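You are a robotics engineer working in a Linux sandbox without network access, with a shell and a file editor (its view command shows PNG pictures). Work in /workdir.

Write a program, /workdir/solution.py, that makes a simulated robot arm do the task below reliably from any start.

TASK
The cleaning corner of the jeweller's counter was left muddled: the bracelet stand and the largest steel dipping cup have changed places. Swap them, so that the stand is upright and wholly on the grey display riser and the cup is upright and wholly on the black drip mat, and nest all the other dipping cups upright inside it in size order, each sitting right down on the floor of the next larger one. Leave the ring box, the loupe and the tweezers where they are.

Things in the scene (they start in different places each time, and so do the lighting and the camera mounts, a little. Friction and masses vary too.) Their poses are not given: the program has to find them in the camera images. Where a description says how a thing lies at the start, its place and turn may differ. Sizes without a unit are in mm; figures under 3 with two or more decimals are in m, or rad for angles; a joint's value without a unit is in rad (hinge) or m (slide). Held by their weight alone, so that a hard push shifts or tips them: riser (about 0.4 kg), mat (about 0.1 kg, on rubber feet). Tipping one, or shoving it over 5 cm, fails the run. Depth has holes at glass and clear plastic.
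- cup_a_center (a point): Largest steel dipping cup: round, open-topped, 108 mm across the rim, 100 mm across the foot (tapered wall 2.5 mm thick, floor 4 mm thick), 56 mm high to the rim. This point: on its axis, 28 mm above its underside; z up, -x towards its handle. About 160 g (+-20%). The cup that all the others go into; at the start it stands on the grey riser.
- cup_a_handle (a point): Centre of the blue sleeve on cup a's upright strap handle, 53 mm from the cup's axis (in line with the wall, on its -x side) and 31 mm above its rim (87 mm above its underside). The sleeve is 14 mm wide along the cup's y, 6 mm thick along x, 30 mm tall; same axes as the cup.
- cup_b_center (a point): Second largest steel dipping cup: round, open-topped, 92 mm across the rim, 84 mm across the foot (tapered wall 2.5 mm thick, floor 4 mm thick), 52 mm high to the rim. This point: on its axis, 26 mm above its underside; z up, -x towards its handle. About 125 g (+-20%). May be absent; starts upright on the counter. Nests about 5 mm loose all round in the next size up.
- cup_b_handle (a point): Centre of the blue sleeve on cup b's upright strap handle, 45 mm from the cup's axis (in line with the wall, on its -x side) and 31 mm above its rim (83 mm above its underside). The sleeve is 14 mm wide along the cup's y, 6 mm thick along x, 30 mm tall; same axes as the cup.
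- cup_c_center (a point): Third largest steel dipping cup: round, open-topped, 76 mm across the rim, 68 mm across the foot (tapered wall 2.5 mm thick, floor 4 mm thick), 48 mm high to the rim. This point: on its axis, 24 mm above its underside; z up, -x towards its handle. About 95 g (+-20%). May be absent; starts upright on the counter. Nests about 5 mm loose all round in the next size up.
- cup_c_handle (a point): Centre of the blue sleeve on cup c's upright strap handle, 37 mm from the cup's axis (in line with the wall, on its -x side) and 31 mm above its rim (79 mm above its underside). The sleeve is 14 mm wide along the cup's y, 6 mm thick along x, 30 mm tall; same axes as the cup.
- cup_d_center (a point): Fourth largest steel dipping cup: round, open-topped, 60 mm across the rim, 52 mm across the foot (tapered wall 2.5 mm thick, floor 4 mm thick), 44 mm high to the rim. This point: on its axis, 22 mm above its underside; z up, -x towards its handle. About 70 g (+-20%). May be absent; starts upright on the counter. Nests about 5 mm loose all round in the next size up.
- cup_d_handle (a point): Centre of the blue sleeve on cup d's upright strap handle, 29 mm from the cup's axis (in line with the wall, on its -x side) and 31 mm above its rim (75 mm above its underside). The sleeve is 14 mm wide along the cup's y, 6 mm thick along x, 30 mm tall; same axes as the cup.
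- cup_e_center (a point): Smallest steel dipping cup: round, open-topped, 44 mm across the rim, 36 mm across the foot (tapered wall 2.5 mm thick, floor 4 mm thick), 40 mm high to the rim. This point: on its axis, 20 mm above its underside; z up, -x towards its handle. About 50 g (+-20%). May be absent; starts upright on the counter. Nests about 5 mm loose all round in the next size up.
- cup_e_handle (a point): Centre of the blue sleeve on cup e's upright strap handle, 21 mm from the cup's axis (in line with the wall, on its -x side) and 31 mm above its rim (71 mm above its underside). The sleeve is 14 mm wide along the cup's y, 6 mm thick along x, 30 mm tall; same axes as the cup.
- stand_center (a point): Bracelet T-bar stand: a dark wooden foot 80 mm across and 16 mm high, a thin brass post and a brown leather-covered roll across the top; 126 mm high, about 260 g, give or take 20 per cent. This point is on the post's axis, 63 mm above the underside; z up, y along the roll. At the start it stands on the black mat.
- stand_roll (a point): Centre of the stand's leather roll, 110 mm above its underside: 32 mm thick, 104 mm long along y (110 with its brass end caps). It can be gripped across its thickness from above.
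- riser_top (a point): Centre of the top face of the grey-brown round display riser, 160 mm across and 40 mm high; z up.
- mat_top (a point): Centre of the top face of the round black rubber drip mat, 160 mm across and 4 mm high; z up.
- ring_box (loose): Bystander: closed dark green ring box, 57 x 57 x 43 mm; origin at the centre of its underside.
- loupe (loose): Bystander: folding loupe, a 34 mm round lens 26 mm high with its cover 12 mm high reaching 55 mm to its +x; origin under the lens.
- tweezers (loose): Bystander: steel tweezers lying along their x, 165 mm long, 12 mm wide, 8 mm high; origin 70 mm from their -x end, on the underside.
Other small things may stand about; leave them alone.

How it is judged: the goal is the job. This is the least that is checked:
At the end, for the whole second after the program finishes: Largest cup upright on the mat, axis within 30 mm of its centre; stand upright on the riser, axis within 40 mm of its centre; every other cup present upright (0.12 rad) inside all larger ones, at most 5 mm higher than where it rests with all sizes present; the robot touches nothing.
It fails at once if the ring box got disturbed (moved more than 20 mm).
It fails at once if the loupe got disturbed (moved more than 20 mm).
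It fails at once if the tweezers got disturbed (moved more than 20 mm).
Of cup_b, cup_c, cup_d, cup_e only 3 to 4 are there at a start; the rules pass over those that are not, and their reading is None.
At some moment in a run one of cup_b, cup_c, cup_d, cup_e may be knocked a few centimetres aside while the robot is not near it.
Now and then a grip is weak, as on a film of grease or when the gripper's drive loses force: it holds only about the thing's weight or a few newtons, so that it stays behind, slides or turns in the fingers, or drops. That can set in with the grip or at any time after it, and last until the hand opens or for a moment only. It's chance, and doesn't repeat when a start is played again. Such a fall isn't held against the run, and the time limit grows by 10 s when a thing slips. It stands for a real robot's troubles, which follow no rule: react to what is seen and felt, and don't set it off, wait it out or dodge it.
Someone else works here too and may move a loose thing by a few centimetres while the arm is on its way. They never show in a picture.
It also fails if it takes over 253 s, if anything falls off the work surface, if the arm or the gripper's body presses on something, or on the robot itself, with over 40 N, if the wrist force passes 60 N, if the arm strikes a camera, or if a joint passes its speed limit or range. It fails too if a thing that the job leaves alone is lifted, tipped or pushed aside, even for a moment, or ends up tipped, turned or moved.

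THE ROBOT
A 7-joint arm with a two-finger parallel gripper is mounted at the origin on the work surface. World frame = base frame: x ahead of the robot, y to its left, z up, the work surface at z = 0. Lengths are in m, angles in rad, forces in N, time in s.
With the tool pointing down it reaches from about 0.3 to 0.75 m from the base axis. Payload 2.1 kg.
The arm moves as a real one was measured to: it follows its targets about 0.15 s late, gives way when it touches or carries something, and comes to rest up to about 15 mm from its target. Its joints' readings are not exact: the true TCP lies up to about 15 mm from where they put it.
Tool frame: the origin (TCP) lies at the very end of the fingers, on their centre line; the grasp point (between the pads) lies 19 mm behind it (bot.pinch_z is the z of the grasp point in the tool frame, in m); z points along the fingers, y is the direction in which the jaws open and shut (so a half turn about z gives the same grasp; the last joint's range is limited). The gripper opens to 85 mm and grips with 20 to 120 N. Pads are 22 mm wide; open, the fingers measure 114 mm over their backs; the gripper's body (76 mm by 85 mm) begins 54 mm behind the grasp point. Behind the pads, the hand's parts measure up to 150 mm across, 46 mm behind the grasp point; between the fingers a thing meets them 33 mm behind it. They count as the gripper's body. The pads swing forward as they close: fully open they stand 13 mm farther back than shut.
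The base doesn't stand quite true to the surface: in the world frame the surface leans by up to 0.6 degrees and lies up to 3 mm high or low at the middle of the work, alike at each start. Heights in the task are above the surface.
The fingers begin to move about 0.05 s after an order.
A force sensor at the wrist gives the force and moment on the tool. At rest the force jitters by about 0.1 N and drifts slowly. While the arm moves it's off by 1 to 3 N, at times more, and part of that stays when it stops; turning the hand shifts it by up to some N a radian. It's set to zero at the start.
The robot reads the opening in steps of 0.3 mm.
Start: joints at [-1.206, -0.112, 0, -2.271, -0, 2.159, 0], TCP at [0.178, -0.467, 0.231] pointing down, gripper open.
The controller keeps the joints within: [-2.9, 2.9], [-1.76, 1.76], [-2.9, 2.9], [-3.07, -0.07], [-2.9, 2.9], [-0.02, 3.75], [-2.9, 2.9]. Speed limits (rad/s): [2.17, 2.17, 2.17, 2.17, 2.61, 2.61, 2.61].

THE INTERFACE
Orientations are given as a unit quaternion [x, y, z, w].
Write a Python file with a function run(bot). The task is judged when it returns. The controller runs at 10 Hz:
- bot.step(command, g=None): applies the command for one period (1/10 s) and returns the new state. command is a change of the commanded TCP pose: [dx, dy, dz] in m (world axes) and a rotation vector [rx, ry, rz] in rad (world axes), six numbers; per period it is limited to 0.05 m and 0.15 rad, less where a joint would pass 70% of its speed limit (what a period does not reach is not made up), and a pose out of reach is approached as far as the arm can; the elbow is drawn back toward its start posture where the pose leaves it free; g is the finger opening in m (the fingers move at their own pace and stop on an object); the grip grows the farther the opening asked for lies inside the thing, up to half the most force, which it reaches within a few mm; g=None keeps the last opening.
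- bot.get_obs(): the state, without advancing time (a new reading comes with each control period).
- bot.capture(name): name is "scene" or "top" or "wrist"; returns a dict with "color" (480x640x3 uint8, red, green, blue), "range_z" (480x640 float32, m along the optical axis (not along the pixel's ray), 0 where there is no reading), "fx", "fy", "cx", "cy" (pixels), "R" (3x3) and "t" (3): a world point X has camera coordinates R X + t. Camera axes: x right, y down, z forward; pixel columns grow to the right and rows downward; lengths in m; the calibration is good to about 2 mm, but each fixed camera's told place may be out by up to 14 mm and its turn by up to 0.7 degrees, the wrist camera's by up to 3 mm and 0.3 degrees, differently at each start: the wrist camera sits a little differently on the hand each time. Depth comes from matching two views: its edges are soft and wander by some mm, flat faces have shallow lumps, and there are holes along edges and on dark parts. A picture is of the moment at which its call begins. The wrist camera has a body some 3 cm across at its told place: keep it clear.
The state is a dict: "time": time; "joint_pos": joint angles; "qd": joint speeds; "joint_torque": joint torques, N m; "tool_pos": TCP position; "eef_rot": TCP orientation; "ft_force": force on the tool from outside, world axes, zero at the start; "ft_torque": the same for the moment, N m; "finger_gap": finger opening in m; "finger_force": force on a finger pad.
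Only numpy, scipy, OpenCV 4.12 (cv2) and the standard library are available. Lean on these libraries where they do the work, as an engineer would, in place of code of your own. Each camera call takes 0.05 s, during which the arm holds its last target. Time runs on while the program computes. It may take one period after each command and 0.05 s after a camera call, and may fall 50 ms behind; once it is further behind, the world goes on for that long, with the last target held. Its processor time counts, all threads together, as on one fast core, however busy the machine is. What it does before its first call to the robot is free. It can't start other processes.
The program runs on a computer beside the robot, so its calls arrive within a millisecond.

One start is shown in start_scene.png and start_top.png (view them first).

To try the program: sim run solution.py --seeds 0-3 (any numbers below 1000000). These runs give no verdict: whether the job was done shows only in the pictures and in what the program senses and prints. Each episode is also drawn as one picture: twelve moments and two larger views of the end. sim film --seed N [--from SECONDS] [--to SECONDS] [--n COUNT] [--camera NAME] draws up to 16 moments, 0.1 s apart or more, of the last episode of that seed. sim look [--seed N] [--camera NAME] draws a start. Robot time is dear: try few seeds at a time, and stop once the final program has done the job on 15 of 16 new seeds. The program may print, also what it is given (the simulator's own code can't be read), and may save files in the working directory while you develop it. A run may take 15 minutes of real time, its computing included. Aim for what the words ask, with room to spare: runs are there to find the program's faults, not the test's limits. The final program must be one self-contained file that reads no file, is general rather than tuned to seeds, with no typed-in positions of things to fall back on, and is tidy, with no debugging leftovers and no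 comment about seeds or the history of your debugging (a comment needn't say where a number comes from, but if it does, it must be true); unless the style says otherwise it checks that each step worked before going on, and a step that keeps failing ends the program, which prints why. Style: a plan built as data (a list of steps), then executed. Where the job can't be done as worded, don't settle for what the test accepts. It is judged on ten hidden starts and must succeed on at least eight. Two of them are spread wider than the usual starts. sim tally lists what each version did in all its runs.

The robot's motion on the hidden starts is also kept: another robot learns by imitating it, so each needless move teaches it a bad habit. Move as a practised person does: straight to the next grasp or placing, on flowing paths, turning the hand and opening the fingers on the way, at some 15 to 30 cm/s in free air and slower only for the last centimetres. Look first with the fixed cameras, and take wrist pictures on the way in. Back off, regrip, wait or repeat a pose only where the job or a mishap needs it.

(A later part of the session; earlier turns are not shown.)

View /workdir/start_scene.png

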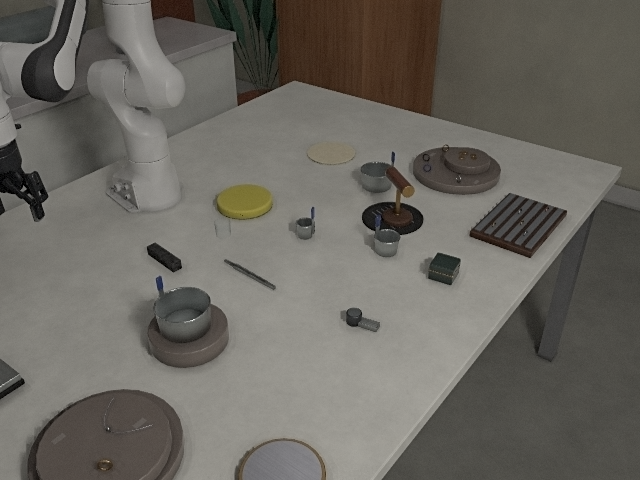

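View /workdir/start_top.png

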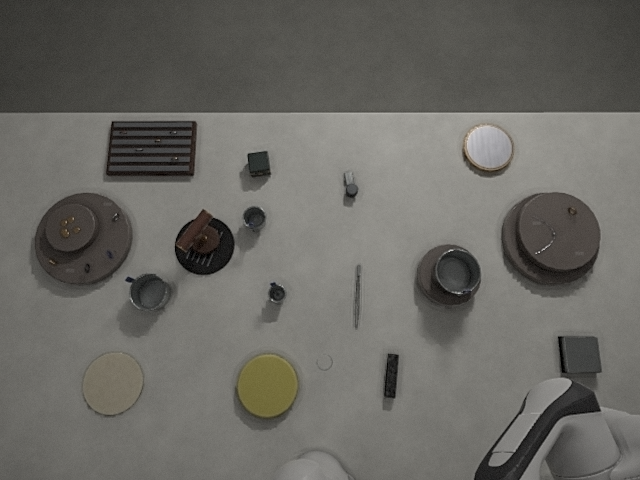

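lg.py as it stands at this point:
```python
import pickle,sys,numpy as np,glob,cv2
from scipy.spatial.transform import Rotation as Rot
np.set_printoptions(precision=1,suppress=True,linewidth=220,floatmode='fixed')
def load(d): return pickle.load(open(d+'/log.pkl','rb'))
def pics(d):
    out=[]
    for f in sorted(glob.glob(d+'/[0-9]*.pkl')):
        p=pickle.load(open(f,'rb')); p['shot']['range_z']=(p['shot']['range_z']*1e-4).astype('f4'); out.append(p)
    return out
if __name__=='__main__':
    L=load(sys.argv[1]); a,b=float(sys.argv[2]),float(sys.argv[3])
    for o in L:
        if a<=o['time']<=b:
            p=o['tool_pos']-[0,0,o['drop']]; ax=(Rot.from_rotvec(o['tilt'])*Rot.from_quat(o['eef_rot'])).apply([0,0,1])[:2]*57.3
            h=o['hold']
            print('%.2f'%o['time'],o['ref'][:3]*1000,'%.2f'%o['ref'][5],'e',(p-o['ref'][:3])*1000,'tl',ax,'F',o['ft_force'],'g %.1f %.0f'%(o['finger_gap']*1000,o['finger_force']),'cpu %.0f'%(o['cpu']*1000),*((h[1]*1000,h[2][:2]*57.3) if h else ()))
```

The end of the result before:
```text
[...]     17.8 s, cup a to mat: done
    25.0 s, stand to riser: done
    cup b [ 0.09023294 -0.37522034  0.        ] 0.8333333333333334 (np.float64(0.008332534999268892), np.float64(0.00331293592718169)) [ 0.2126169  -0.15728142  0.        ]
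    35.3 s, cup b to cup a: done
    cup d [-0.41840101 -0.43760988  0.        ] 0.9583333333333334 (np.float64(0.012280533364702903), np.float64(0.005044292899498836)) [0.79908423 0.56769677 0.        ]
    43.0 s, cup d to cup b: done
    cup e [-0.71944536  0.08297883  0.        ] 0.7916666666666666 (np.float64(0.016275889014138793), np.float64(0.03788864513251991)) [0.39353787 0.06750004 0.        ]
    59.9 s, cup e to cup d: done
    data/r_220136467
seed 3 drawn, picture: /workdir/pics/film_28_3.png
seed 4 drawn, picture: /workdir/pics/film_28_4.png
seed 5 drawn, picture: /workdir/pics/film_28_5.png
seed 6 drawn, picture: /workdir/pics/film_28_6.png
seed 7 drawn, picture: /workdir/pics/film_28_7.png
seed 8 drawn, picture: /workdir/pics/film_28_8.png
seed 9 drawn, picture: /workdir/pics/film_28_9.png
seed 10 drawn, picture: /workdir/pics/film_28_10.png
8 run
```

```bash
cd /workdir; cat > dips.py <<'E'
from lg import *
for d in sys.argv[1:]:
    L=load(d); w=[('%.1f'%o['time'],o['hold'][0],int(o['finger_force'])) for o in L if o['hold'] and o['finger_force']<45 and o['g']==0]
    print(d,w)
E
python3 dips.py data/r_*; python3 lg.py data/r_220164823 48.3 51; echo; python3 lg.py data/r_220136467 44 57 | cut -c1-110; echo;  python3 lg.py data/r_220047692 55 64 | cut -c1-110
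```

```text
data/r_219630354 [('28.6', 'cup b', 10), ('28.6', 'cup b', 8), ('28.8', 'cup b', 4), ('28.9', 'cup b', 0)]
data/r_219655687 []
data/r_219842743 [('27.3', 'stand', 19), ('27.4', 'stand', 18)]
data/r_220024450 []
data/r_220029274 []
data/r_220045128 [('19.6', 'cup a', 21)]
data/r_220047692 [('6.2', 'stand', 16), ('59.1', 'cup e', 10), ('59.2', 'cup e', 6)]
data/r_220101866 [('8.4', 'stand', 24)]
data/r_220136467 []
data/r_220150801 []
data/r_220164823 [('12.9', 'cup a', 12), ('39.4', 'cup c', 27), ('39.5', 'cup c', 17), ('39.6', 'cup c', 17), ('39.7', 'cup c', 17), ('39.8', 'cup c', 17), ('39.9', 'cup c', 17), ('40.0', 'cup c', 17), ('40.1', 'cup c', 17), ('40.2', 'cup c', 17), ('40.3', 'cup c', 17), ('40.4', 'cup c', 17), ('40.5', 'cup c', 17), ('40.6', 'cup c', 17), ('40.7', 'cup c', 17), ('40.8', 'cup c', 17), ('40.9', 'cup c', 17), ('41.1', 'cup c', 17), ('41.2', 'cup c', 17), ('41.3', 'cup c', 17), ('41.4', 'cup c', 17), ('41.5', 'cup c', 17), ('41.6', 'cup c', 17), ('41.7', 'cup c', 17), ('41.8', 'cup c', 17), ('41.9', 'cup c', 17), ('42.0', 'cup c', 17), ('42.1', 'cup c', 17), ('42.3', 'cup c', 17), ('42.4', 'cup c', 17), ('42.5', 'cup c', 17), ('42.6', 'cup c', 17), ('42.7', 'cup c', 17), ('42.8', 'cup c', 17), ('43.0', 'cup c', 17), ('43.1', 'cup c', 17), ('43.2', 'cup c', 17), ('43.3', 'cup c', 17), ('43.4', 'cup c', 17), ('43.5', 'cup c', 17), ('43.7', 'cup c', 17), ('43.8', 'cup c', 17), ('43.9', 'cup c', 17), ('44.0', 'cup c', 17), ('44.1', 'cup c', 17), ('44.2', 'cup c', 17), ('44.3', 'cup c', 17), ('44.4', 'cup c', 17), ('44.5', 'cup c', 17), ('44.6', 'cup c', 17), ('44.7', 'cup c', 17), ('44.8', 'cup c', 18), ('49.2', 'cup d', 9), ('49.3', 'cup d', 8), ('49.4', 'cup d', 8), ('49.5', 'cup d', 5), ('49.6', 'cup d', 0)]
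48.39 [486.9 -26.9  65.7] -0.21 e [-1.3 -0.1 -0.5] tl [-0.2 -0.1] F [0.4 0.2 0.7] g 36.1 0 cpu 1
48.49 [486.9 -26.8  61.7] -0.21 e [-0.5  0.2 -2.3] tl [-0.0 -0.1] F [ 1.0  0.0 -0.4] g 36.1 0 cpu 0
48.59 [486.9 -26.8  59.3] -0.21 e [ 0.3  0.3 -1.5] tl [ 0.1 -0.0] F [ 0.8 -0.1 -0.1] g 36.1 0 cpu 2
48.69 [486.9 -26.8  57.9] -0.20 e [0.9 0.3 0.1] tl [ 0.2 -0.0] F [ 0.8 -0.4  0.2] g 30.0 0 cpu 1
48.79 [486.9 -26.8  57.9] -0.20 e [1.1 0.3 0.2] tl [ 0.3 -0.0] F [0.8 0.1 0.2] g 15.2 0 cpu 0
48.89 [486.9 -26.8  57.9] -0.20 e [1.6 0.1 0.6] tl [ 0.3 -0.0] F [ 0.6  0.1 -0.4] g 4.8 60 cpu 0
48.99 [486.9 -26.8  57.9] -0.20 e [ 1.7 -0.1  0.6] tl [ 0.3 -0.0] F [ 0.2 -0.2 -0.5] g 4.8 60 cpu 0
49.09 [486.9 -26.8  57.9] -0.20 e [ 1.7 -0.2  0.6] tl [ 0.3 -0.0] F [ 0.6 -0.1 -0.7] g 4.8 60 cpu 0 [ -2.2 -28.7  58.5] [ 0.3 -0.0]
49.19 [486.9 -26.8  63.9] -0.20 e [ 1.8  0.1 -5.1] tl [0.3 0.1] F [ 0.4 -0.0 -1.6] g 5.8 9 cpu 0 [ -2.2 -28.7  58.5] [ 0.3 -0.0]
49.29 [486.9 -26.8  75.9] -0.20 e [  3.0   0.3 -12.5] tl [0.2 0.3] F [ 0.0  0.7 -2.8] g 5.8 9 cpu 0 [ -2.2 -28.7  58.5] [ 0.3 -0.0]
49.39 [486.9 -26.8  93.9] -0.20 e [  6.8  -0.2 -16.2] tl [0.3 0.4] F [ 0.6  0.8 -3.0] g 5.8 8 cpu 0 [ -2.2 -28.7  58.5] [ 0.3 -0.0]
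49.49 [486.9 -26.8 115.9] -0.20 e [ 11.5  -1.8 -13.8] tl [0.7 0.2] F [ 2.3  0.4 -1.9] g 5.8 6 cpu 1 [ -2.2 -28.7  58.5] [ 0.3 -0.0]
49.59 [488.0 -32.7 137.5] -0.21 e [12.7 -0.8 -5.6] tl [ 1.0 -0.0] F [ 1.8  0.0 -0.8] g 0.5 0 cpu 2 [ -2.2 -28.7  58.5] [ 0.3 -0.0]
49.69 [490.0 -44.5 155.3] -0.21 e [8.1 0.7 3.1] tl [ 1.1 -0.2] F [ 1.3 -0.9  0.8] g 5.8 0 cpu 0
49.79 [490.0 -44.5 155.3] -0.21 e [ 3.3 -7.5 16.6] tl [ 0.9 -0.3] F [ 0.9 -1.4  3.3] g 20.8 0 cpu 0
49.89 [490.0 -44.5 161.3] -0.21 e [-0.5 -7.5 11.0] tl [ 0.3 -0.2] F [ 1.0 -0.3 -0.7] g 35.8 0 cpu 0
49.99 [490.0 -44.5 173.3] -0.21 e [-2.6 -5.4 -1.7] tl [-0.1 -0.1] F [-0.2 -0.5 -1.4] g 50.8 0 cpu 2
50.09 [490.0 -44.5 190.6] -0.21 e [ -1.1  -3.1 -13.4] tl [-0.3 -0.1] F [ 0.8 -0.4 -2.7] g 59.9 0 cpu 0
50.19 [490.0 -44.5 204.4] -0.21 e [  2.0  -1.5 -13.4] tl [-0.1 -0.1] F [ 0.5 -0.7  1.0] g 59.9 0 cpu 1
50.29 [490.0 -44.5 214.8] -0.21 e [ 3.1 -0.8 -7.2] tl [ 0.1 -0.1] F [1.5 0.8 0.7] g 59.9 0 cpu 0
50.39 [490.0 -44.5 214.8] -0.21 e [ 1.3 -0.4  3.8] tl [ 0.2 -0.0] F [0.8 0.1 2.0] g 59.9 0 cpu 0
50.49 [490.0 -44.5 214.8] -0.21 e [-1.0 -0.1  6.2] tl [-0.0 -0.0] F [ 0.6 -0.2  1.3] g 59.9 0 cpu 1
50.59 [490.0 -44.5 214.8] -0.21 e [-2.8  0.1  4.3] tl [-0.3  0.0] F [0.9 0.5 0.0] g 59.9 0 cpu 0
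50.69 [490.0 -44.5 214.8] -0.21 e [-4.8  0.3  2.3] tl [-0.5  0.0] F [ 0.4  0.2 -0.2] g 59.9 0 cpu 0
50.84 [490.0 -44.5 214.8] -0.21 e [-5.5  0.6  0.9] tl [-0.6  0.3] F [ 1.2 -0.4  0.8] g 54.1 0 cpu 4
50.94 [493.7 -40.1 208.8] -0.22 e [-5.6  0.4  4.8] tl [-0.2  0.4] F [ 0.7 -1.4  1.1] g 39.4 0 cpu 0

44.03 [ 657.1 -111.0  161.6] 0.60 e [2.0 1.1 3.3] tl [ 0.1 -0.5] F [-1.9  2.1  0.2] g 36.1 0 cpu 4
44.13 [662.3 -83.5 162.0] 0.61 e [ -2.4 -10.3   2.2] tl [ 0.0 -0.5] F [ 0.2 -1.2 -0.4] g 36.1 0 cpu 0
44.23 [667.4 -56.0 162.1] 0.61 e [ -6.5 -14.5   0.7] tl [-0.2 -0.1] F [-0.9 -1.9  0.2] g 36.1 0 cpu 0
44.38 [672.3 -30.0 162.2] 0.61 e [-9.8 -0.0 -1.0] tl [-0.6 -0.1] F [-1.0 -0.2  0.1] g 36.1 0 cpu 12
44.48 [676.5  -8.1 162.3] 0.61 e [-12.2  -6.0  -2.0] tl [-0.6 -0.2] F [-1.0 -1.8 -0.8] g 36.1 0 cpu 0
44.58 [679.9   9.9 162.3] 0.61 e [-10.8  -8.8  -1.3] tl [-0.3 -0.1] F [ 0.6 -0.1  0.0] g 36.1 0 cpu 0
44.73 [682.6  24.4 162.3] 0.61 e [-5.6 -3.3 -0.3] tl [-0.1 -0.2] F [ 0.7 -0.4  1.0] g 36.1 0 cpu 12
44.83 [684.7  35.5 162.3] 0.61 e [-4.2 -7.4 -0.6] tl [-0.1 -0.2] F [ 1.3 -0.9  0.7] g 36.1 0 cpu 0
44.93 [686.2  43.8 162.3] 0.61 e [-2.5 -7.9 -0.7] tl [-0.1 -0.2] F [ 0.5 -0.6 -0.4] g 36.1 0 cpu 1
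45.08 [687.3  49.5 162.3] 0.61 e [-0.3 -2.6 -1.2] tl [-0.2 -0.2] F [ 0.4  0.3 -0.6] g 36.1 0 cpu 12
45.18 [689.0  54.2 156.3] 0.58 e [ 1.3 -4.3  4.9] tl [ 0.1 -0.1] F [-1.0 -0.2  0.5] g 36.1 0 cpu 2
45.28 [690.9  56.4 145.8] 0.53 e [ 2.5 -5.4 11.5] tl [ 0.2 -0.1] F [ 0.3 -0.1  1.1] g 36.1 0 cpu 0
45.43 [692.3  58.0 135.2] 0.50 e [ 1.8 -5.8  3.9] tl [-0.3 -0.2] F [-0.2 -0.1 -0.6] g 36.1 0 cpu 12
45.53 [693.6  58.9 130.0] 0.45 e [ 1.8 -4.6 -0.2] tl [-0.4 -0.3] F [-0.6 -0.6 -0.3] g 36.1 0 cpu 2
45.63 [694.5  59.7 123.2] 0.42 e [ 2.4 -2.1  1.4] tl [-0.3 -0.3] F [ 0.7 -0.1  0.9] g 36.1 0 cpu 0
45.78 [695.1  60.1 116.2] 0.39 e [2.4 0.7 1.9] tl [-0.2 -0.5] F [-0.5  1.0 -0.1] g 36.1 0 cpu 12
45.88 [696.0  60.9 111.1] 0.37 e [2.0 0.1 3.9] tl [-0.2 -0.5] F [-0.8 -0.2  0.7] g 36.1 0 cpu 0
45.98 [696.6  61.3 101.2] 0.36 e [ 1.1 -0.7  7.3] tl [-0.4 -0.4] F [ 0.5 -0.2  3.0] g 36.1 0 cpu 0
46.13 [696.9  61.6  87.9] 0.35 e [-3.3 -1.6 -2.0] tl [-1.0 -0.4] F [-0.3 -1.1 -1.5] g 36.1 0 cpu 12
46.23 [696.9  61.6  86.5] 0.35 e [-3.2 -1.5 -9.9] tl [-1.0 -0.4] F [-0.1 -1.1 -2.1] g 36.1 0 cpu 0
46.33 [696.9  61.6  91.1] 0.35 e [ -1.2  -1.2 -11.5] tl [-0.7 -0.3] F [ 0.0 -1.3 -1.0] g 36.1 0 cpu 0
46.48 [696.9  61.6  97.2] 0.35 e [ 5.9 -0.1  0.6] tl [ 0.7 -0.1] F [-0.2 -0.7  2.4] g 36.1 0 cpu 12
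46.58 [697.0  61.8  93.2] 0.37 e [7.1 0.2 9.2] tl [ 1.0 -0.1] F [ 2.1 -0.5  2.1] g 36.1 0 cpu 1
46.68 [697.1  61.9  86.4] 0.37 e [ 1.1 -0.3  8.3] tl [ 0.2 -0.2] F [ 0.6 -0.7  0.8] g 36.1 0 cpu 2
46.83 [697.1  62.0  85.5] 0.38 e [-5.1 -0.7 -4.9] tl [-0.7 -0.3] F [ 0.4 -0.9 -0.5] g 36.1 0 cpu 12
46.93 [697.1  62.1  78.7] 0.38 e [-4.5 -0.6 -1.7] tl [-0.6 -0.2] F [ 0.4 -0.8  0.3] g 36.1 0 cpu 0
47.03 [697.0  62.1  74.5] 0.38 e [-3.1 -0.7  0.0] tl [-0.3 -0.2] F [ 0.6 -0.9  0.1] g 36.1 0 cpu 0
47.13 [697.0  62.2  70.3] 0.38 e [-1.9 -1.1  2.3] tl [-0.1 -0.2] F [ 0.0 -0.4  0.2] g 36.1 0 cpu 0
47.23 [697.0  62.2  63.8] 0.37 e [-1.4 -1.6  5.0] tl [-0.1 -0.2] F [-0.7 -0.2  0.8] g 36.1 0 cpu 0
47.33 [697.0  62.2  59.1] 0.37 e [-1.2 -1.8  3.6] tl [-0.1 -0.2] F [-0.6 -1.0  0.2] g 36.1 0 cpu 0
47.43 [697.0  62.2  56.1] 0.37 e [-1.0 -1.4  0.7] tl [-0.0 -0.2] F [ 0.2 -0.5 -0.1] g 36.1 0 cpu 0
47.53 [697.0  62.2  54.3] 0.37 e [-0.7 -1.1 -1.1] tl [ 0.0 -0.2] F [ 0.3 -0.5 -0.6] g 36.1 0 cpu 0
47.63 [697.0  62.2  53.4] 0.37 e [-0.4 -0.8 -0.9] tl [ 0.1 -0.2] F [ 0.2 -0.1 -0.1] g 30.0 0 cpu 0
47.73 [697.0  62.2  53.4] 0.37 e [-0.1 -0.7 -0.8] tl [ 0.2 -0.2] F [-0.3 -0.5  0.4] g 15.2 0 cpu 0
47.83 [697.0  62.2  53.4] 0.37 e [ 0.1 -0.8 -0.7] tl [ 0.2 -0.2] F [-0.1 -0.6 -0.2] g 4.8 63 cpu 0
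47.93 [697.0  62.2  53.4] 0.37 e [ 0.1 -0.9 -0.7] tl [ 0.2 -0.2] F [-0.3 -0.4 -0.3] g 4.8 63 cpu 0
48.03 [697.0  62.2  53.4] 0.37 e [ 0.1 -1.0 -0.7] tl [ 0.2 -0.3] F [-0.6 -0.5 -0.3] g 4.8 63 cpu 0 [ 0.1 19.8 
48.13 [697.0  62.2  59.4] 0.37 e [ 1.7 -0.8 -4.8] tl [ 0.4 -0.2] F [-0.4 -1.0 -1.6] g 4.8 63 cpu 1 [ 0.1 19.8 
48.23 [697.0  62.2  71.4] 0.37 e [ 4.2 -0.5 -8.8] tl [ 0.5 -0.2] F [ 0.5 -0.8 -1.9] g 4.8 63 cpu 0 [ 0.1 19.8 
48.33 [697.0  62.2  89.4] 0.37 e [  6.7   0.2 -10.3] tl [ 0.7 -0.1] F [ 0.9 -1.4 -2.5] g 4.8 63 cpu 0 [ 0.1 19
48.43 [697.0  62.2 111.4] 0.37 e [ 8.7  1.1 -7.6] tl [0.9 0.1] F [-0.1  1.5 -1.0] g 4.8 63 cpu 0 [ 0.1 19.8 52
48.53 [696.5  57.8 132.8] 0.36 e [ 9.0  3.5 -1.1] tl [1.0 0.3] F [0.9 0.5 1.7] g 4.8 63 cpu 1 [ 0.1 19.8 52.7]
48.63 [695.7  49.0 150.3] 0.32 e [6.8 2.6 4.4] tl [0.8 0.2] F [ 0.5 -0.1  2.1] g 4.8 63 cpu 0 [ 0.1 19.8 52.7]
48.73 [694.4  35.9 164.3] 0.26 e [3.2 1.4 4.0] tl [ 0.2 -0.0] F [0.3 0.3 0.2] g 4.8 63 cpu 0 [ 0.1 19.8 52.7] 
48.88 [692.7  18.3 174.9] 0.19 e [-2.6 -4.8 -4.1] tl [-0.9 -0.2] F [ 0.0 -0.9  0.1] g 4.8 63 cpu 14 [ 0.6 20.5
48.98 [690.6  -3.6 182.7] 0.10 e [ -2.6   3.6 -12.9] tl [-1.3 -0.3] F [ 0.5  1.9 -2.1] g 4.8 63 cpu 0 [ 0.6 20
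49.08 [688.1 -29.9 188.1] -0.01 e [ -0.7   8.9 -13.7] tl [-1.2 -0.6] F [1.0 1.8 0.8] g 4.8 63 cpu 2 [ 0.6 20.5
49.18 [685.4 -57.8 191.5] -0.13 e [ 0.4  8.4 -7.8] tl [-0.9 -0.8] F [ 1.3 -0.7 -0.8] g 4.8 63 cpu 1 [ 0.6 20.5
49.28 [682.8 -85.6 193.6] -0.25 e [-0.5  6.5 -1.1] tl [-0.7 -0.8] F [ 0.9 -2.4  0.1] g 4.8 63 cpu 2 [ 0.6 20.5
49.43 [ 680.2 -113.5  194.8] -0.37 e [-2.9 -2.8  4.1] tl [-0.2 -0.4] F [ 0.3 -1.9  1.1] g 4.8 63 cpu 20 [ 0.8 
49.53 [ 677.7 -141.4  195.4] -0.49 e [-3.8 10.4  2.7] tl [-0.3 -0.4] F [0.4 1.0 1.9] g 4.8 63 cpu 0 [ 0.8 20.4
49.63 [ 675.3 -168.3  195.7] -0.60 e [-5.7 17.0 -0.1] tl [-0.6 -0.6] F [ 0.3 -0.4  0.7] g 4.8 63 cpu 0 [ 0.8 2
49.78 [ 673.3 -191.1  195.8] -0.70 e [-7.9  4.6 -2.4] tl [-0.5 -0.6] F [-1.0 -2.4 -0.5] g 4.8 63 cpu 20 [ 0.6 
49.88 [ 671.3 -210.2  195.9] -0.78 e [-5.8  9.3 -2.2] tl [-0.5 -0.6] F [-0.3 -1.0 -0.3] g 4.8 63 cpu 0 [ 0.6 2
49.98 [ 669.8 -225.5  195.9] -0.85 e [-3.5 10.2 -0.7] tl [-0.5 -0.6] F [-1.3 -0.3  0.2] g 4.8 63 cpu 2 [ 0.6 2
50.13 [ 668.5 -237.5  193.0] -0.90 e [-0.7  3.5  1.4] tl [-0.2 -0.5] F [-1.0 -2.3 -0.5] g 4.8 63 cpu 20 [ 0.7 
50.23 [ 667.5 -246.6  189.2] -0.93 e [2.7 5.4 3.4] tl [-0.0 -0.6] F [ 0.2  0.9 -0.8] g 4.8 63 cpu 0 [ 0.7 20.7
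50.33 [ 666.7 -253.1  185.0] -0.96 e [5.1 4.4 5.3] tl [ 0.0 -0.8] F [-0.3 -0.7  0.4] g 4.8 63 cpu 0 [ 0.7 20.7
50.48 [ 666.3 -257.4  181.2] -0.98 e [ 4.4 -0.6  2.8] tl [-0.2 -0.8] F [ 0.0 -0.7  1.2] g 4.8 63 cpu 20 [ 0.6 
50.58 [ 665.6 -260.2  171.4] -0.99 e [2.2 0.5 4.4] tl [-0.8 -0.5] F [-0.9 -0.7  1.7] g 4.8 63 cpu 0 [ 0.6 20.8
50.68 [ 665.2 -261.9  155.6] -0.99 e [-0.5  1.4  4.5] tl [-1.5 -0.2] F [-0.3 -0.4 -0.4] g 4.8 63 cpu 0 [ 0.6 2
50.83 [ 665.0 -262.8  139.6] -1.00 e [-1.0  2.0 -5.8] tl [-1.6 -0.0] F [ 0.1 -1.1 -1.2] g 4.8 63 cpu 24 [ 0.4 
50.93 [ 664.9 -263.0  125.1] -1.00 e [ 1.2  3.0 -1.8] tl [-1.2 -0.1] F [ 0.7  0.3 -1.0] g 4.8 63 cpu 1 [ 0.4 2
51.03 [ 664.8 -263.2  112.7] -1.00 e [2.9 4.9 1.9] tl [-0.6 -0.1] F [-0.1 -0.6  0.2] g 4.8 63 cpu 0 [ 0.4 20.7
51.18 [ 664.7 -263.2  102.0] -1.00 e [3.0 6.1 1.3] tl [-0.1 -0.2] F [ 0.4 -0.5 -1.4] g 4.8 63 cpu 24 [-7.8 25.
51.28 [ 664.7 -263.2   97.3] -1.00 e [2.5 5.5 2.3] tl [ 0.1 -0.1] F [-0.6 -0.4 -0.4] g 4.8 63 cpu 1 [-7.8 25.5
51.38 [ 664.7 -263.2   98.6] -1.00 e [1.6 4.6 0.0] tl [0.1 0.0] F [-0.7 -0.0 -0.8] g 4.8 63 cpu 0 [-7.8 25.5 5
51.53 [ 664.7 -263.2  105.9] -1.00 e [5.0 1.0 1.2] tl [ 0.8 -0.4] F [ 0.1 -0.8 -1.8] g 4.8 63 cpu 24 [-8.6 25.
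51.63 [ 664.7 -263.2  119.2] -1.00 e [ 7.4 -1.9  0.1] tl [ 1.3 -1.0] F [-0.1  0.0 -0.9] g 4.8 63 cpu 0 [-8.6 2
51.73 [ 664.7 -263.2  138.5] -1.00 e [ 7.6 -3.5 -1.9] tl [ 1.2 -1.5] F [ 0.0 -1.1 -0.3] g 4.8 63 cpu 0 [-8.6 2
51.88 [ 664.7 -263.2  155.6] -1.00 e [ 4.2 -2.2  6.8] tl [ 0.8 -1.6] F [0.6 0.3 2.4] g 4.8 63 cpu 20 [ 1.0 20.
51.98 [ 665.2 -263.3  160.7] -1.00 e [-1.2 -0.0  5.7] tl [ 0.0 -1.0] F [ 0.1 -0.6  1.3] g 4.8 63 cpu 0 [ 1.0 2
52.08 [ 665.5 -263.3  159.8] -1.00 e [-6.2  1.1  1.0] tl [-0.9 -0.2] F [-1.2 -0.3 -0.7] g 4.8 63 cpu 1 [ 1.0 2
52.23 [ 665.7 -263.4  152.9] -1.00 e [-6.5  1.1 -4.0] tl [-1.3  0.4] F [ 0.8 -0.9  0.1] g 4.8 63 cpu 24 [ 0.4 
52.33 [ 665.3 -263.3  142.0] -1.00 e [-4.3  1.8 -1.3] tl [-1.2  0.5] F [ 0.0 -0.6  0.6] g 4.8 63 cpu 1 [ 0.4 2
52.43 [ 665.0 -263.3  136.3] -1.00 e [-1.7  3.1 -4.6] tl [-1.0  0.4] F [ 0.1 -0.7 -0.1] g 4.8 63 cpu 0 [ 0.4 2
52.58 [ 664.9 -263.3  124.6] -1.00 e [ 1.1  4.0 -3.8] tl [-0.7  0.3] F [-0.1  0.6 -0.8] g 4.8 63 cpu 26 [-5.8 
52.68 [ 664.9 -263.3  118.9] -1.00 e [ 1.8  3.5 -1.9] tl [-0.4  0.2] F [ 0.2  0.2 -0.8] g 4.8 63 cpu 1 [-5.8 2
52.78 [ 664.9 -263.3  119.3] -1.00 e [ 1.9  2.3 -3.0] tl [-0.3  0.1] F [-0.2  0.4 -0.9] g 4.8 63 cpu 0 [-5.8 2
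52.93 [ 664.9 -263.3  125.6] -1.00 e [ 5.2 -0.3 -0.1] tl [ 0.5 -0.1] F [ 0.9 -0.7 -1.6] g 4.8 63 cpu 24 [-8.9 
53.03 [ 664.9 -263.3  137.9] -1.00 e [ 7.3 -1.9  0.3] tl [ 1.0 -0.5] F [-0.0 -1.1 -1.8] g 4.8 63 cpu 0 [-8.9 2
53.13 [ 664.9 -263.3  155.1] -1.00 e [ 6.7 -3.3 -0.4] tl [ 1.0 -1.0] F [-1.0 -0.2  0.6] g 4.8 63 cpu 0 [-8.9 2
53.28 [ 664.9 -263.3  168.8] -1.00 e [ 1.9 -4.1  7.3] tl [ 0.5 -1.4] F [ 0.5 -0.7  2.2] g 4.8 63 cpu 26 [ 1.4 
53.38 [ 665.2 -263.4  170.5] -1.00 e [-4.0 -2.4  5.2] tl [-0.5 -0.9] F [-1.2  0.0 -0.6] g 4.8 63 cpu 0 [ 1.4 2
53.48 [ 665.3 -263.5  166.1] -1.00 e [-8.0 -0.7  0.4] tl [-1.5 -0.2] F [0.2 0.8 0.4] g 4.8 63 cpu 0 [ 1.4 20.6
53.63 [ 665.4 -263.5  155.8] -1.00 e [-8.0  1.1 -6.8] tl [-2.1  0.3] F [ 0.1  0.2 -2.2] g 4.8 63 cpu 24 [ 0.5 
53.73 [ 665.0 -263.5  154.6] -1.00 e [-3.0 -0.1 -8.0] tl [-1.3  0.0] F [-1.6  1.2 -2.7] g 4.8 63 cpu 2 [ 0.5 2
53.83 [ 664.8 -263.4  154.4] -1.00 e [ 3.0 -2.1 -1.8] tl [-0.3 -0.3] F [0.8 0.0 0.7] g 4.8 63 cpu 0 [ 0.5 20.8
53.98 [ 664.7 -263.4  148.3] -1.00 e [ 3.4 -1.8  4.3] tl [-0.2 -0.4] F [ 0.1 -0.2  0.6] g 4.8 63 cpu 20 [ 0.6 
54.08 [ 664.9 -263.4  136.2] -1.00 e [-0.2  0.1  8.0] tl [-0.6 -0.2] F [ 0.4 -1.0  1.6] g 4.8 63 cpu 1 [ 0.6 2
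54.18 [ 665.0 -263.4  122.1] -1.00 e [-3.1  1.8  5.3] tl [-1.1 -0.1] F [1.3 0.5 0.0] g 4.8 63 cpu 0 [ 0.6 20.5
54.33 [ 665.1 -263.3  110.1] -1.00 e [-3.0  1.8 -6.6] tl [-1.2 -0.4] F [ 0.0  0.5 -3.1] g 4.8 63 cpu 24 [-6.5 
54.43 [ 665.1 -263.3  104.0] -1.00 e [-1.1  1.2 -6.1] tl [-0.9 -0.5] F [-0.8 -1.0 -1.8] g 4.8 63 cpu 0 [-6.5 2
54.53 [ 665.1 -263.3  103.9] -1.00 e [ 0.7  0.6 -5.2] tl [-0.6 -0.6] F [-1.0 -0.2 -1.3] g 4.8 63 cpu 0 [-6.5 2
54.68 [ 665.1 -263.3  109.9] -1.00 e [ 5.5 -1.3  0.6] tl [ 0.1 -1.0] F [ 0.6 -0.7 -1.0] g 4.8 63 cpu 24 [-1.3 
54.78 [ 665.1 -263.3  121.8] -1.00 e [ 7.4 -2.0  2.2] tl [ 0.5 -1.2] F [ 1.0  0.6 -1.7] g 4.8 63 cpu 0 [-1.3 2
54.88 [ 665.1 -263.3  137.9] -1.00 e [ 7.3 -2.7  2.5] tl [ 0.5 -1.2] F [ 0.7  0.4 -0.5] g 4.8 63 cpu 0 [-1.3 2
55.03 [ 665.1 -263.3  150.6] -1.00 e [ 3.0 -2.9  8.6] tl [ 0.2 -1.0] F [-0.3 -0.4  1.9] g 4.8 63 cpu 27 [ 0.6 
55.13 [ 665.3 -263.0  151.2] -1.00 e [ 0.4 -2.5  9.5] tl [-0.2 -0.8] F [-0.5 -0.9  0.8] g 4.8 63 cpu 0 [ 0.6 2
55.23 [ 665.4 -262.9  145.9] -1.00 e [-4.0 -0.2  6.1] tl [-1.0 -0.6] F [-0.5 -1.0  0.3] g 4.8 63 cpu 1 [ 0.6 2
55.38 [ 665.5 -262.8  134.5] -1.00 e [-7.1  2.2 -7.4] tl [-1.8 -0.4] F [ 0.2  0.4 -2.6] g 4.8 63 cpu 23 [ 1.3 
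55.48 [ 665.5 -263.1  126.2] -1.00 e [-5.3  2.7 -8.4] tl [-1.7 -0.2] F [ 0.6  0.1 -1.8] g 4.8 63 cpu 0 [ 1.3 2
55.58 [ 665.5 -263.2  126.2] -1.00 e [-3.6  2.2 -8.4] tl [-1.5  0.1] F [-0.9 -0.1 -1.0] g 4.8 63 cpu 0 [ 1.3 2
55.73 [ 665.6 -263.3  121.3] -1.00 e [ 1.3 -0.2  2.5] tl [-0.7  0.1] F [-0.6 -0.5 -0.2] g 4.8 63 cpu 31 [-6.9 
55.83 [ 665.6 -263.3  122.4] -1.00 e [ 3.0 -0.5  3.5] tl [-0.5  0.1] F [-0.4 -0.6 -1.3] g 4.8 63 cpu 2 [-6.9 2
55.93 [ 665.6 -263.3  129.5] -1.00 e [ 4.0 -0.5  0.1] tl [-0.5  0.1] F [-0.1 -0.3 -0.6] g 4.8 63 cpu 0 [-6.9 2
56.08 [ 665.6 -263.3  142.6] -1.00 e [ 5.7 -0.9  0.7] tl [-0.7  0.2] F [ 1.0 -0.1  0.7] g 4.8 63 cpu 24 [ 0.6 
56.18 [ 665.6 -263.4  149.7] -1.00 e [ 4.8 -0.5 -0.2] tl [-0.7  0.2] F [-0.7  0.5  0.7] g 4.8 63 cpu 0 [ 0.6 2
56.28 [ 665.6 -263.5  150.8] -1.00 e [ 5.0 -1.0  1.1] tl [-0.6  0.1] F [ 0.3 -0.3  0.2] g 4.8 63 cpu 1 [ 0.6 2
56.43 [ 665.6 -263.5  145.9] -1.00 e [ 0.6 -0.4 -0.0] tl [-1.1  0.1] F [-0.4 -0.7  0.3] g 4.8 63 cpu 24 [ 0.7 
56.53 [ 665.3 -263.7  134.9] -1.00 e [-3.2  1.2  1.4] tl [-1.5  0.2] F [-1.1 -1.3  0.7] g 4.8 63 cpu 1 [ 0.7 2
56.63 [ 665.1 -263.8  121.1] -1.00 e [-5.8  2.2  1.4] tl [-1.6  0.2] F [-0.8 -0.0 -0.3] g 4.8 63 cpu 2 [ 0.7 2
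56.78 [ 665.0 -263.8  109.3] -1.00 e [-5.4  2.1 -5.4] tl [-1.2  0.0] F [-0.8 -0.1 -1.2] g 4.8 63 cpu 23 [-5.6 
56.88 [ 665.0 -263.8  103.4] -1.00 e [-3.4  1.3 -3.9] tl [-0.8 -0.1] F [-0.0  0.1 -1.0] g 4.8 63 cpu 0 [-5.6 2
56.98 [ 665.0 -263.8  103.5] -1.00 e [-1.6  0.6 -3.6] tl [-0.5 -0.2] F [ 0.3 -0.6 -1.6] g 4.8 63 cpu 1 [-5.6 2

55.05 [ 597.6 -159.1  161.1] 0.58 e [ 8.4 -8.2  2.6] tl [-0.1  0.4] F [-0.6 -0.4  0.7] g 36.1 0 cpu 2
55.20 [ 588.7 -132.6  161.7] 0.57 e [-2.5  0.1  0.9] tl [-0.4 -0.2] F [-1.8 -0.5  0.1] g 36.1 0 cpu 7
55.30 [ 579.9 -106.0  162.0] 0.57 e [ -2.6 -10.0  -0.1] tl [-0.0 -0.3] F [-0.5 -1.5  0.9] g 36.1 0 cpu 0
55.40 [571.1 -79.4 162.1] 0.57 e [ -1.5 -13.8  -1.1] tl [ 0.2 -0.2] F [-1.9 -3.1  1.5] g 36.1 0 cpu 0
55.50 [562.3 -52.8 162.2] 0.56 e [  0.5 -11.7  -1.3] tl [ 0.4 -0.1] F [-1.7  0.8 -1.7] g 36.1 0 cpu 0
55.60 [553.5 -26.3 162.3] 0.56 e [ 1.9 -9.3 -0.7] tl [ 0.4 -0.1] F [-1.1 -0.4  0.6] g 36.1 0 cpu 1
55.70 [544.6   0.3 162.3] 0.56 e [ 2.2 -8.7 -0.0] tl [ 0.4 -0.1] F [-0.5  1.3  0.2] g 36.1 0 cpu 1
55.80 [535.8  26.9 162.3] 0.55 e [  1.9 -10.2   0.4] tl [ 0.4 -0.2] F [-0.8  0.8  1.1] g 36.1 0 cpu 0
55.90 [527.0  53.5 162.3] 0.55 e [  1.6 -12.3   0.6] tl [ 0.4 -0.2] F [-0.7  0.7  0.7] g 36.1 0 cpu 0
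56.05 [518.2  80.0 162.3] 0.55 e [-2.1 -3.7  1.6] tl [ 0.0 -0.9] F [-1.4  3.1  1.5] g 36.1 0 cpu 4
56.15 [509.3 106.6 162.3] 0.54 e [  0.7 -13.5   1.6] tl [ 0.1 -0.9] F [-0.6 -1.3  1.9] g 36.1 0 cpu 1
56.25 [500.5 133.2 162.3] 0.54 e [  1.8 -17.5   0.6] tl [ 0.1 -0.9] F [ 0.6 -1.2  1.0] g 36.1 0 cpu 0
56.40 [491.7 159.8 162.3] 0.54 e [-3.3 -4.3 -1.2] tl [-0.1 -1.0] F [-0.3  2.0  0.2] g 36.1 0 cpu 12
56.50 [487.0 184.1 162.3] 0.54 e [ -4.4 -11.9  -1.3] tl [-0.1 -1.0] F [-0.1 -0.0  0.9] g 36.1 0 cpu 0
56.60 [483.1 204.4 162.3] 0.53 e [ -6.1 -15.5  -0.9] tl [ 0.0 -0.9] F [-0.7  0.0  0.3] g 36.1 0 cpu 0
56.75 [479.9 221.0 158.0] 0.53 e [-3.5 -5.6  6.6] tl [ 0.9 -0.4] F [0.2 0.9 1.5] g 36.1 0 cpu 12
56.85 [477.4 234.3 150.0] 0.53 e [ 0.2 -8.5 11.9] tl [1.1 0.0] F [0.8 0.1 1.6] g 36.1 0 cpu 0
56.95 [475.4 244.5 140.5] 0.52 e [ 0.9 -8.2 11.6] tl [0.8 0.3] F [-0.2 -0.2  2.1] g 36.1 0 cpu 0
57.10 [474.0 251.8 130.7] 0.52 e [-1.9 -2.3 -0.5] tl [-0.1  0.1] F [-1.8 -0.9 -0.9] g 36.1 0 cpu 12
57.20 [473.3 257.1 121.8] 0.52 e [-1.6 -2.7 -1.7] tl [-0.5  0.1] F [-1.2  0.9 -0.6] g 36.1 0 cpu 0
57.30 [472.9 260.6 112.0] 0.53 e [-1.6 -2.6 -0.6] tl [-0.6 -0.0] F [-0.9  0.9  1.0] g 36.1 0 cpu 0
57.45 [472.7 262.6  97.6] 0.53 e [-2.3 -2.9 -1.1] tl [-0.8 -0.4] F [-1.7  0.2 -0.6] g 36.1 0 cpu 8
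57.55 [473.0 264.2  88.3] 0.54 e [-1.6 -4.2 -0.1] tl [-0.8 -0.4] F [ 0.1 -0.2  0.6] g 36.1 0 cpu 0
57.65 [473.2 265.2  77.9] 0.54 e [-0.1 -4.5  2.6] tl [-0.5 -0.3] F [-0.1 -0.3  0.2] g 36.1 0 cpu 0
57.75 [473.3 265.7  70.2] 0.55 e [ 1.1 -4.5  1.9] tl [-0.4 -0.3] F [-0.7 -0.5  0.1] g 36.1 0 cpu 0
57.85 [473.3 266.0  65.9] 0.55 e [ 1.8 -3.8 -0.1] tl [-0.2 -0.2] F [-0.3 -0.4 -0.8] g 36.1 0 cpu 2
57.95 [473.4 266.1  64.5] 0.55 e [ 1.8 -2.1 -1.7] tl [-0.1 -0.1] F [-0.4  0.1 -0.8] g 36.1 0 cpu 0
58.05 [473.4 266.2  62.5] 0.55 e [ 1.7 -0.6 -0.2] tl [ 0.0 -0.0] F [-0.6 -0.1  0.3] g 36.1 0 cpu 2
58.15 [473.4 266.2  58.2] 0.55 e [1.5 0.3 3.6] tl [ 0.1 -0.1] F [-0.6  0.0  0.8] g 36.1 0 cpu 0
58.25 [473.4 266.2  55.6] 0.55 e [1.2 0.2 3.9] tl [ 0.1 -0.1] F [-0.5  0.2  0.5] g 36.1 0 cpu 0
58.35 [473.4 266.2  54.1] 0.55 e [ 1.0 -0.3  2.3] tl [ 0.1 -0.2] F [-0.1 -0.4  0.5] g 36.1 0 cpu 2
58.45 [473.4 266.2  53.2] 0.55 e [ 1.0 -0.7  0.4] tl [ 0.1 -0.2] F [-0.6  0.3 -0.1] g 36.1 0 cpu 0
58.55 [473.4 266.2  52.8] 0.55 e [ 1.1 -0.6 -0.7] tl [ 0.1 -0.2] F [-0.6  0.1  0.1] g 30.0 0 cpu 0
58.65 [473.4 266.2  52.8] 0.55 e [ 1.4 -0.6 -0.9] tl [ 0.2 -0.3] F [-0.4  0.5  0.4] g 15.2 0 cpu 0
58.75 [473.4 266.2  52.8] 0.55 e [ 2.2 -0.2 -0.3] tl [ 0.4 -0.3] F [-0.0 -0.1  1.5] g 4.8 61 cpu 0
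58.85 [473.4 266.2  52.8] 0.55 e [ 2.3 -0.3 -0.5] tl [ 0.4 -0.3] F [-1.1 -0.1  2.3] g 4.8 62 cpu 0
58.95 [473.4 266.2  52.8] 0.55 e [ 2.4 -0.2 -0.5] tl [ 0.5 -0.4] F [-1.6 -0.2  4.1] g 4.8 62 cpu 0 [ -2.1 -22.
59.05 [473.4 266.2  58.8] 0.55 e [ 2.3  0.1 -5.9] tl [ 0.5 -0.3] F [-0.4 -0.7 -0.9] g 4.8 61 cpu 1 [ -2.1 -22.
59.15 [473.4 266.2  70.8] 0.55 e [  1.9   0.2 -13.4] tl [ 0.2 -0.1] F [-0.7  0.1 -2.4] g 5.8 11 cpu 0 [ -2.1 -
59.25 [473.4 266.2  88.8] 0.55 e [  3.6   0.6 -17.4] tl [0.2 0.1] F [-0.7 -0.5 -3.6] g 5.8 7 cpu 0 [ -2.1 -22.
59.35 [473.4 266.2 110.8] 0.55 e [  6.6   0.8 -15.3] tl [0.4 0.2] F [-1.5  0.3 -2.1] g 4.8 64 cpu 1 [ -2.1 -22
59.45 [474.7 261.1 132.2] 0.54 e [ 5.9  3.8 -8.5] tl [0.5 0.1] F [-1.3  1.5  1.3] g 4.8 64 cpu 0 [ -2.1 -22.9 
59.55 [477.3 250.8 149.7] 0.51 e [ 2.3  4.3 -1.6] tl [ 0.4 -0.3] F [-2.5 -0.1 -0.3] g 4.8 64 cpu 0 [ -2.1 -22.
59.65 [481.2 235.3 163.7] 0.48 e [-0.1  3.2  1.7] tl [ 0.1 -0.6] F [ 0.3  0.2 -1.0] g 4.8 64 cpu 1 [ -2.1 -22.
59.80 [486.4 214.7 174.3] 0.43 e [ 0.2 -5.7  2.4] tl [-0.3 -0.6] F [ 0.2 -1.0 -0.8] g 4.8 64 cpu 16 [ -1.3 -20
59.90 [493.0 189.0 182.7] 0.36 e [-2.6  3.3 -4.1] tl [-0.6 -0.6] F [-1.6  1.3 -1.2] g 4.8 64 cpu 0 [ -1.3 -20.
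60.00 [499.9 161.8 188.5] 0.30 e [-2.8  7.9 -6.9] tl [-0.6 -0.6] F [ 1.2  2.8 -0.2] g 4.8 64 cpu 0 [ -1.3 -20.
60.10 [506.8 134.7 192.3] 0.23 e [-1.7  7.8 -5.4] tl [-0.4 -0.6] F [-0.0  2.3  0.6] g 4.8 65 cpu 1 [ -1.3 -20.
60.20 [513.7 107.6 194.6] 0.16 e [-1.8  7.4 -2.5] tl [-0.1 -0.6] F [-1.3 -0.1 -0.4] g 4.8 65 cpu 2 [ -1.3 -20.
60.30 [520.6  80.4 195.9] 0.09 e [-3.2  7.8  0.0] tl [ 0.1 -0.6] F [-0.2  0.3  0.4] g 4.8 65 cpu 1 [ -1.3 -20.
60.40 [527.5  53.3 196.6] 0.03 e [-5.8  9.0  1.0] tl [ 0.3 -0.6] F [ 0.2  0.7 -0.2] g 4.8 65 cpu 0 [ -1.3 -20.
60.50 [534.4  26.2 197.0] -0.04 e [-8.8 10.7  2.0] tl [ 0.4 -0.7] F [-0.4 -1.0 -1.1] g 4.8 65 cpu 1 [ -1.3 -20
60.65 [541.4  -1.0 197.2] -0.11 e [-8.6  1.6  3.5] tl [ 0.9 -0.2] F [ 0.4 -1.0  0.3] g 4.8 65 cpu 12 [ -1.5 -2
60.75 [548.3 -28.1 197.3] -0.17 e [-10.0  11.5   3.2] tl [ 0.9 -0.4] F [-1.2  0.5 -2.7] g 4.8 65 cpu 2 [ -1.5 
60.85 [555.2 -55.2 197.3] -0.24 e [-8.7 15.6  2.8] tl [ 1.1 -0.8] F [-1.1  0.9  1.4] g 4.8 65 cpu 0 [ -1.5 -20
60.95 [562.1 -82.4 197.4] -0.31 e [-6.3 13.8  1.8] tl [ 1.2 -1.1] F [ 0.6  0.1 -0.4] g 4.8 65 cpu 0 [ -1.5 -20
61.05 [ 569.0 -109.5  197.4] -0.37 e [-4.7 12.7  0.2] tl [ 1.3 -0.9] F [ 1.5 -2.4 -0.4] g 4.8 65 cpu 0 [ -1.5 
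61.20 [ 575.9 -136.6  197.4] -0.44 e [-1.4  2.5 -1.8] tl [ 1.4 -0.3] F [-0.4 -1.7  0.6] g 4.8 65 cpu 20 [ -1.5
61.30 [ 583.3 -163.6  197.4] -0.51 e [-3.2 12.9 -2.1] tl [ 1.2 -0.3] F [-1.9  2.4 -0.2] g 4.8 65 cpu 0 [ -1.5 
61.40 [ 590.6 -190.1  197.4] -0.57 e [-3.7 17.6 -0.3] tl [ 1.2 -0.5] F [-1.7  0.7 -0.2] g 4.8 65 cpu 1 [ -1.5 
61.55 [ 596.8 -212.5  197.4] -0.63 e [-2.3  4.1  0.6] tl [ 1.3 -0.5] F [-1.5 -0.3 -1.2] g 4.8 65 cpu 16 [ -1.3
61.65 [ 601.6 -231.3  197.4] -0.68 e [-3.3  8.7 -0.4] tl [ 1.0 -0.5] F [-0.1  1.1 -0.2] g 4.8 65 cpu 0 [ -1.3 
61.75 [ 605.4 -246.5  197.4] -0.72 e [-2.2  9.8 -0.7] tl [ 0.8 -0.7] F [0.3 0.7 0.9] g 4.8 65 cpu 0 [ -1.3 -20
61.90 [ 608.5 -258.4  194.7] -0.74 e [-0.0  2.9 -0.8] tl [ 0.8 -0.6] F [-0.2 -1.0  0.3] g 4.8 65 cpu 20 [ -1.2
62.00 [ 610.2 -267.5  190.8] -0.77 e [0.8 4.6 0.3] tl [ 0.6 -0.8] F [0.2 0.5 0.0] g 4.8 65 cpu 0 [ -1.2 -21.0 
62.10 [ 611.4 -274.0  186.7] -0.78 e [2.3 3.3 2.3] tl [ 0.7 -1.0] F [-0.1 -0.1 -0.5] g 4.8 65 cpu 0 [ -1.2 -21
62.25 [ 612.3 -278.3  182.9] -0.79 e [ 4.7 -1.4  3.6] tl [ 0.9 -1.1] F [ 0.7 -0.4 -0.3] g 4.8 65 cpu 20 [ -1.2
62.35 [ 612.6 -281.3  173.0] -0.80 e [4.0 0.3 8.5] tl [ 0.7 -0.9] F [0.5 0.1 1.5] g 4.8 65 cpu 1 [ -1.2 -21.0 
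62.45 [ 612.8 -283.0  157.2] -0.80 e [ 1.7  2.4 10.0] tl [-0.0 -0.5] F [-1.3  0.1  1.6] g 4.8 65 cpu 0 [ -1.2 
62.60 [ 612.9 -284.0  141.2] -0.80 e [-0.3  4.6 -5.7] tl [-0.7 -0.2] F [-0.9 -0.2 -2.7] g 4.8 65 cpu 24 [ -1.7
62.70 [ 613.0 -284.3  127.2] -0.81 e [ 1.7  4.6 -4.9] tl [-0.4 -0.4] F [ 1.0  1.3 -1.9] g 4.8 65 cpu 0 [ -1.7 
62.80 [ 613.0 -284.5  116.2] -0.81 e [ 3.4  4.4 -2.3] tl [ 0.2 -0.6] F [-0.4  0.0 -1.1] g 4.8 65 cpu 0 [ -1.7 
62.95 [ 613.0 -284.6  109.2] -0.81 e [ 3.5  2.5 -1.3] tl [ 0.9 -0.9] F [-1.0  0.5 -1.0] g 4.8 65 cpu 28 [ -0.8
63.05 [ 613.0 -284.6  108.3] -0.81 e [ 3.8  0.9 -0.8] tl [ 1.2 -0.9] F [ 0.1 -0.1 -0.6] g 4.8 65 cpu 0 [ -0.8 
63.15 [ 613.0 -284.6  113.4] -0.81 e [ 4.2 -0.2 -3.1] tl [ 1.5 -0.9] F [-0.5  1.0 -2.7] g 4.8 65 cpu 0 [ -0.8 
63.30 [ 613.0 -284.6  124.5] -0.81 e [ 7.9 -1.9  3.7] tl [ 2.5 -1.2] F [ 0.5 -0.3  0.2] g 4.8 65 cpu 24 [ -1.3
63.40 [ 613.8 -284.9  129.6] -0.81 e [ 6.3 -0.5  8.8] tl [ 2.7 -1.0] F [0.5 1.0 0.6] g 4.8 65 cpu 2 [ -1.3 -20
63.50 [ 614.2 -285.1  129.6] -0.81 e [2.3 1.5 9.8] tl [ 2.1 -0.4] F [-0.5  0.2 -0.3] g 4.8 65 cpu 2 [ -1.3 -20
63.65 [ 614.4 -285.2  129.6] -0.81 e [-3.3  4.6  1.1] tl [1.1 0.4] F [-0.3 -0.5 -0.9] g 4.8 65 cpu 20 [ -1.7 -
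63.75 [ 614.0 -285.2  123.6] -0.81 e [-4.6  5.3 -0.1] tl [0.7 0.6] F [-0.7  0.4 -0.1] g 4.8 65 cpu 0 [ -1.7 -2
63.85 [ 613.8 -285.3  119.6] -0.81 e [-3.6  4.4 -3.2] tl [0.7 0.3] F [-0.4  0.3 -1.5] g 4.8 65 cpu 0 [ -1.7 -2
64.00 [ 613.7 -285.3  119.6] -0.81 e [-0.7  1.9 -5.0] tl [ 1.1 -0.4] F [ 0.4  0.1 -1.0] g 4.8 65 cpu 24 [ -1.8
```

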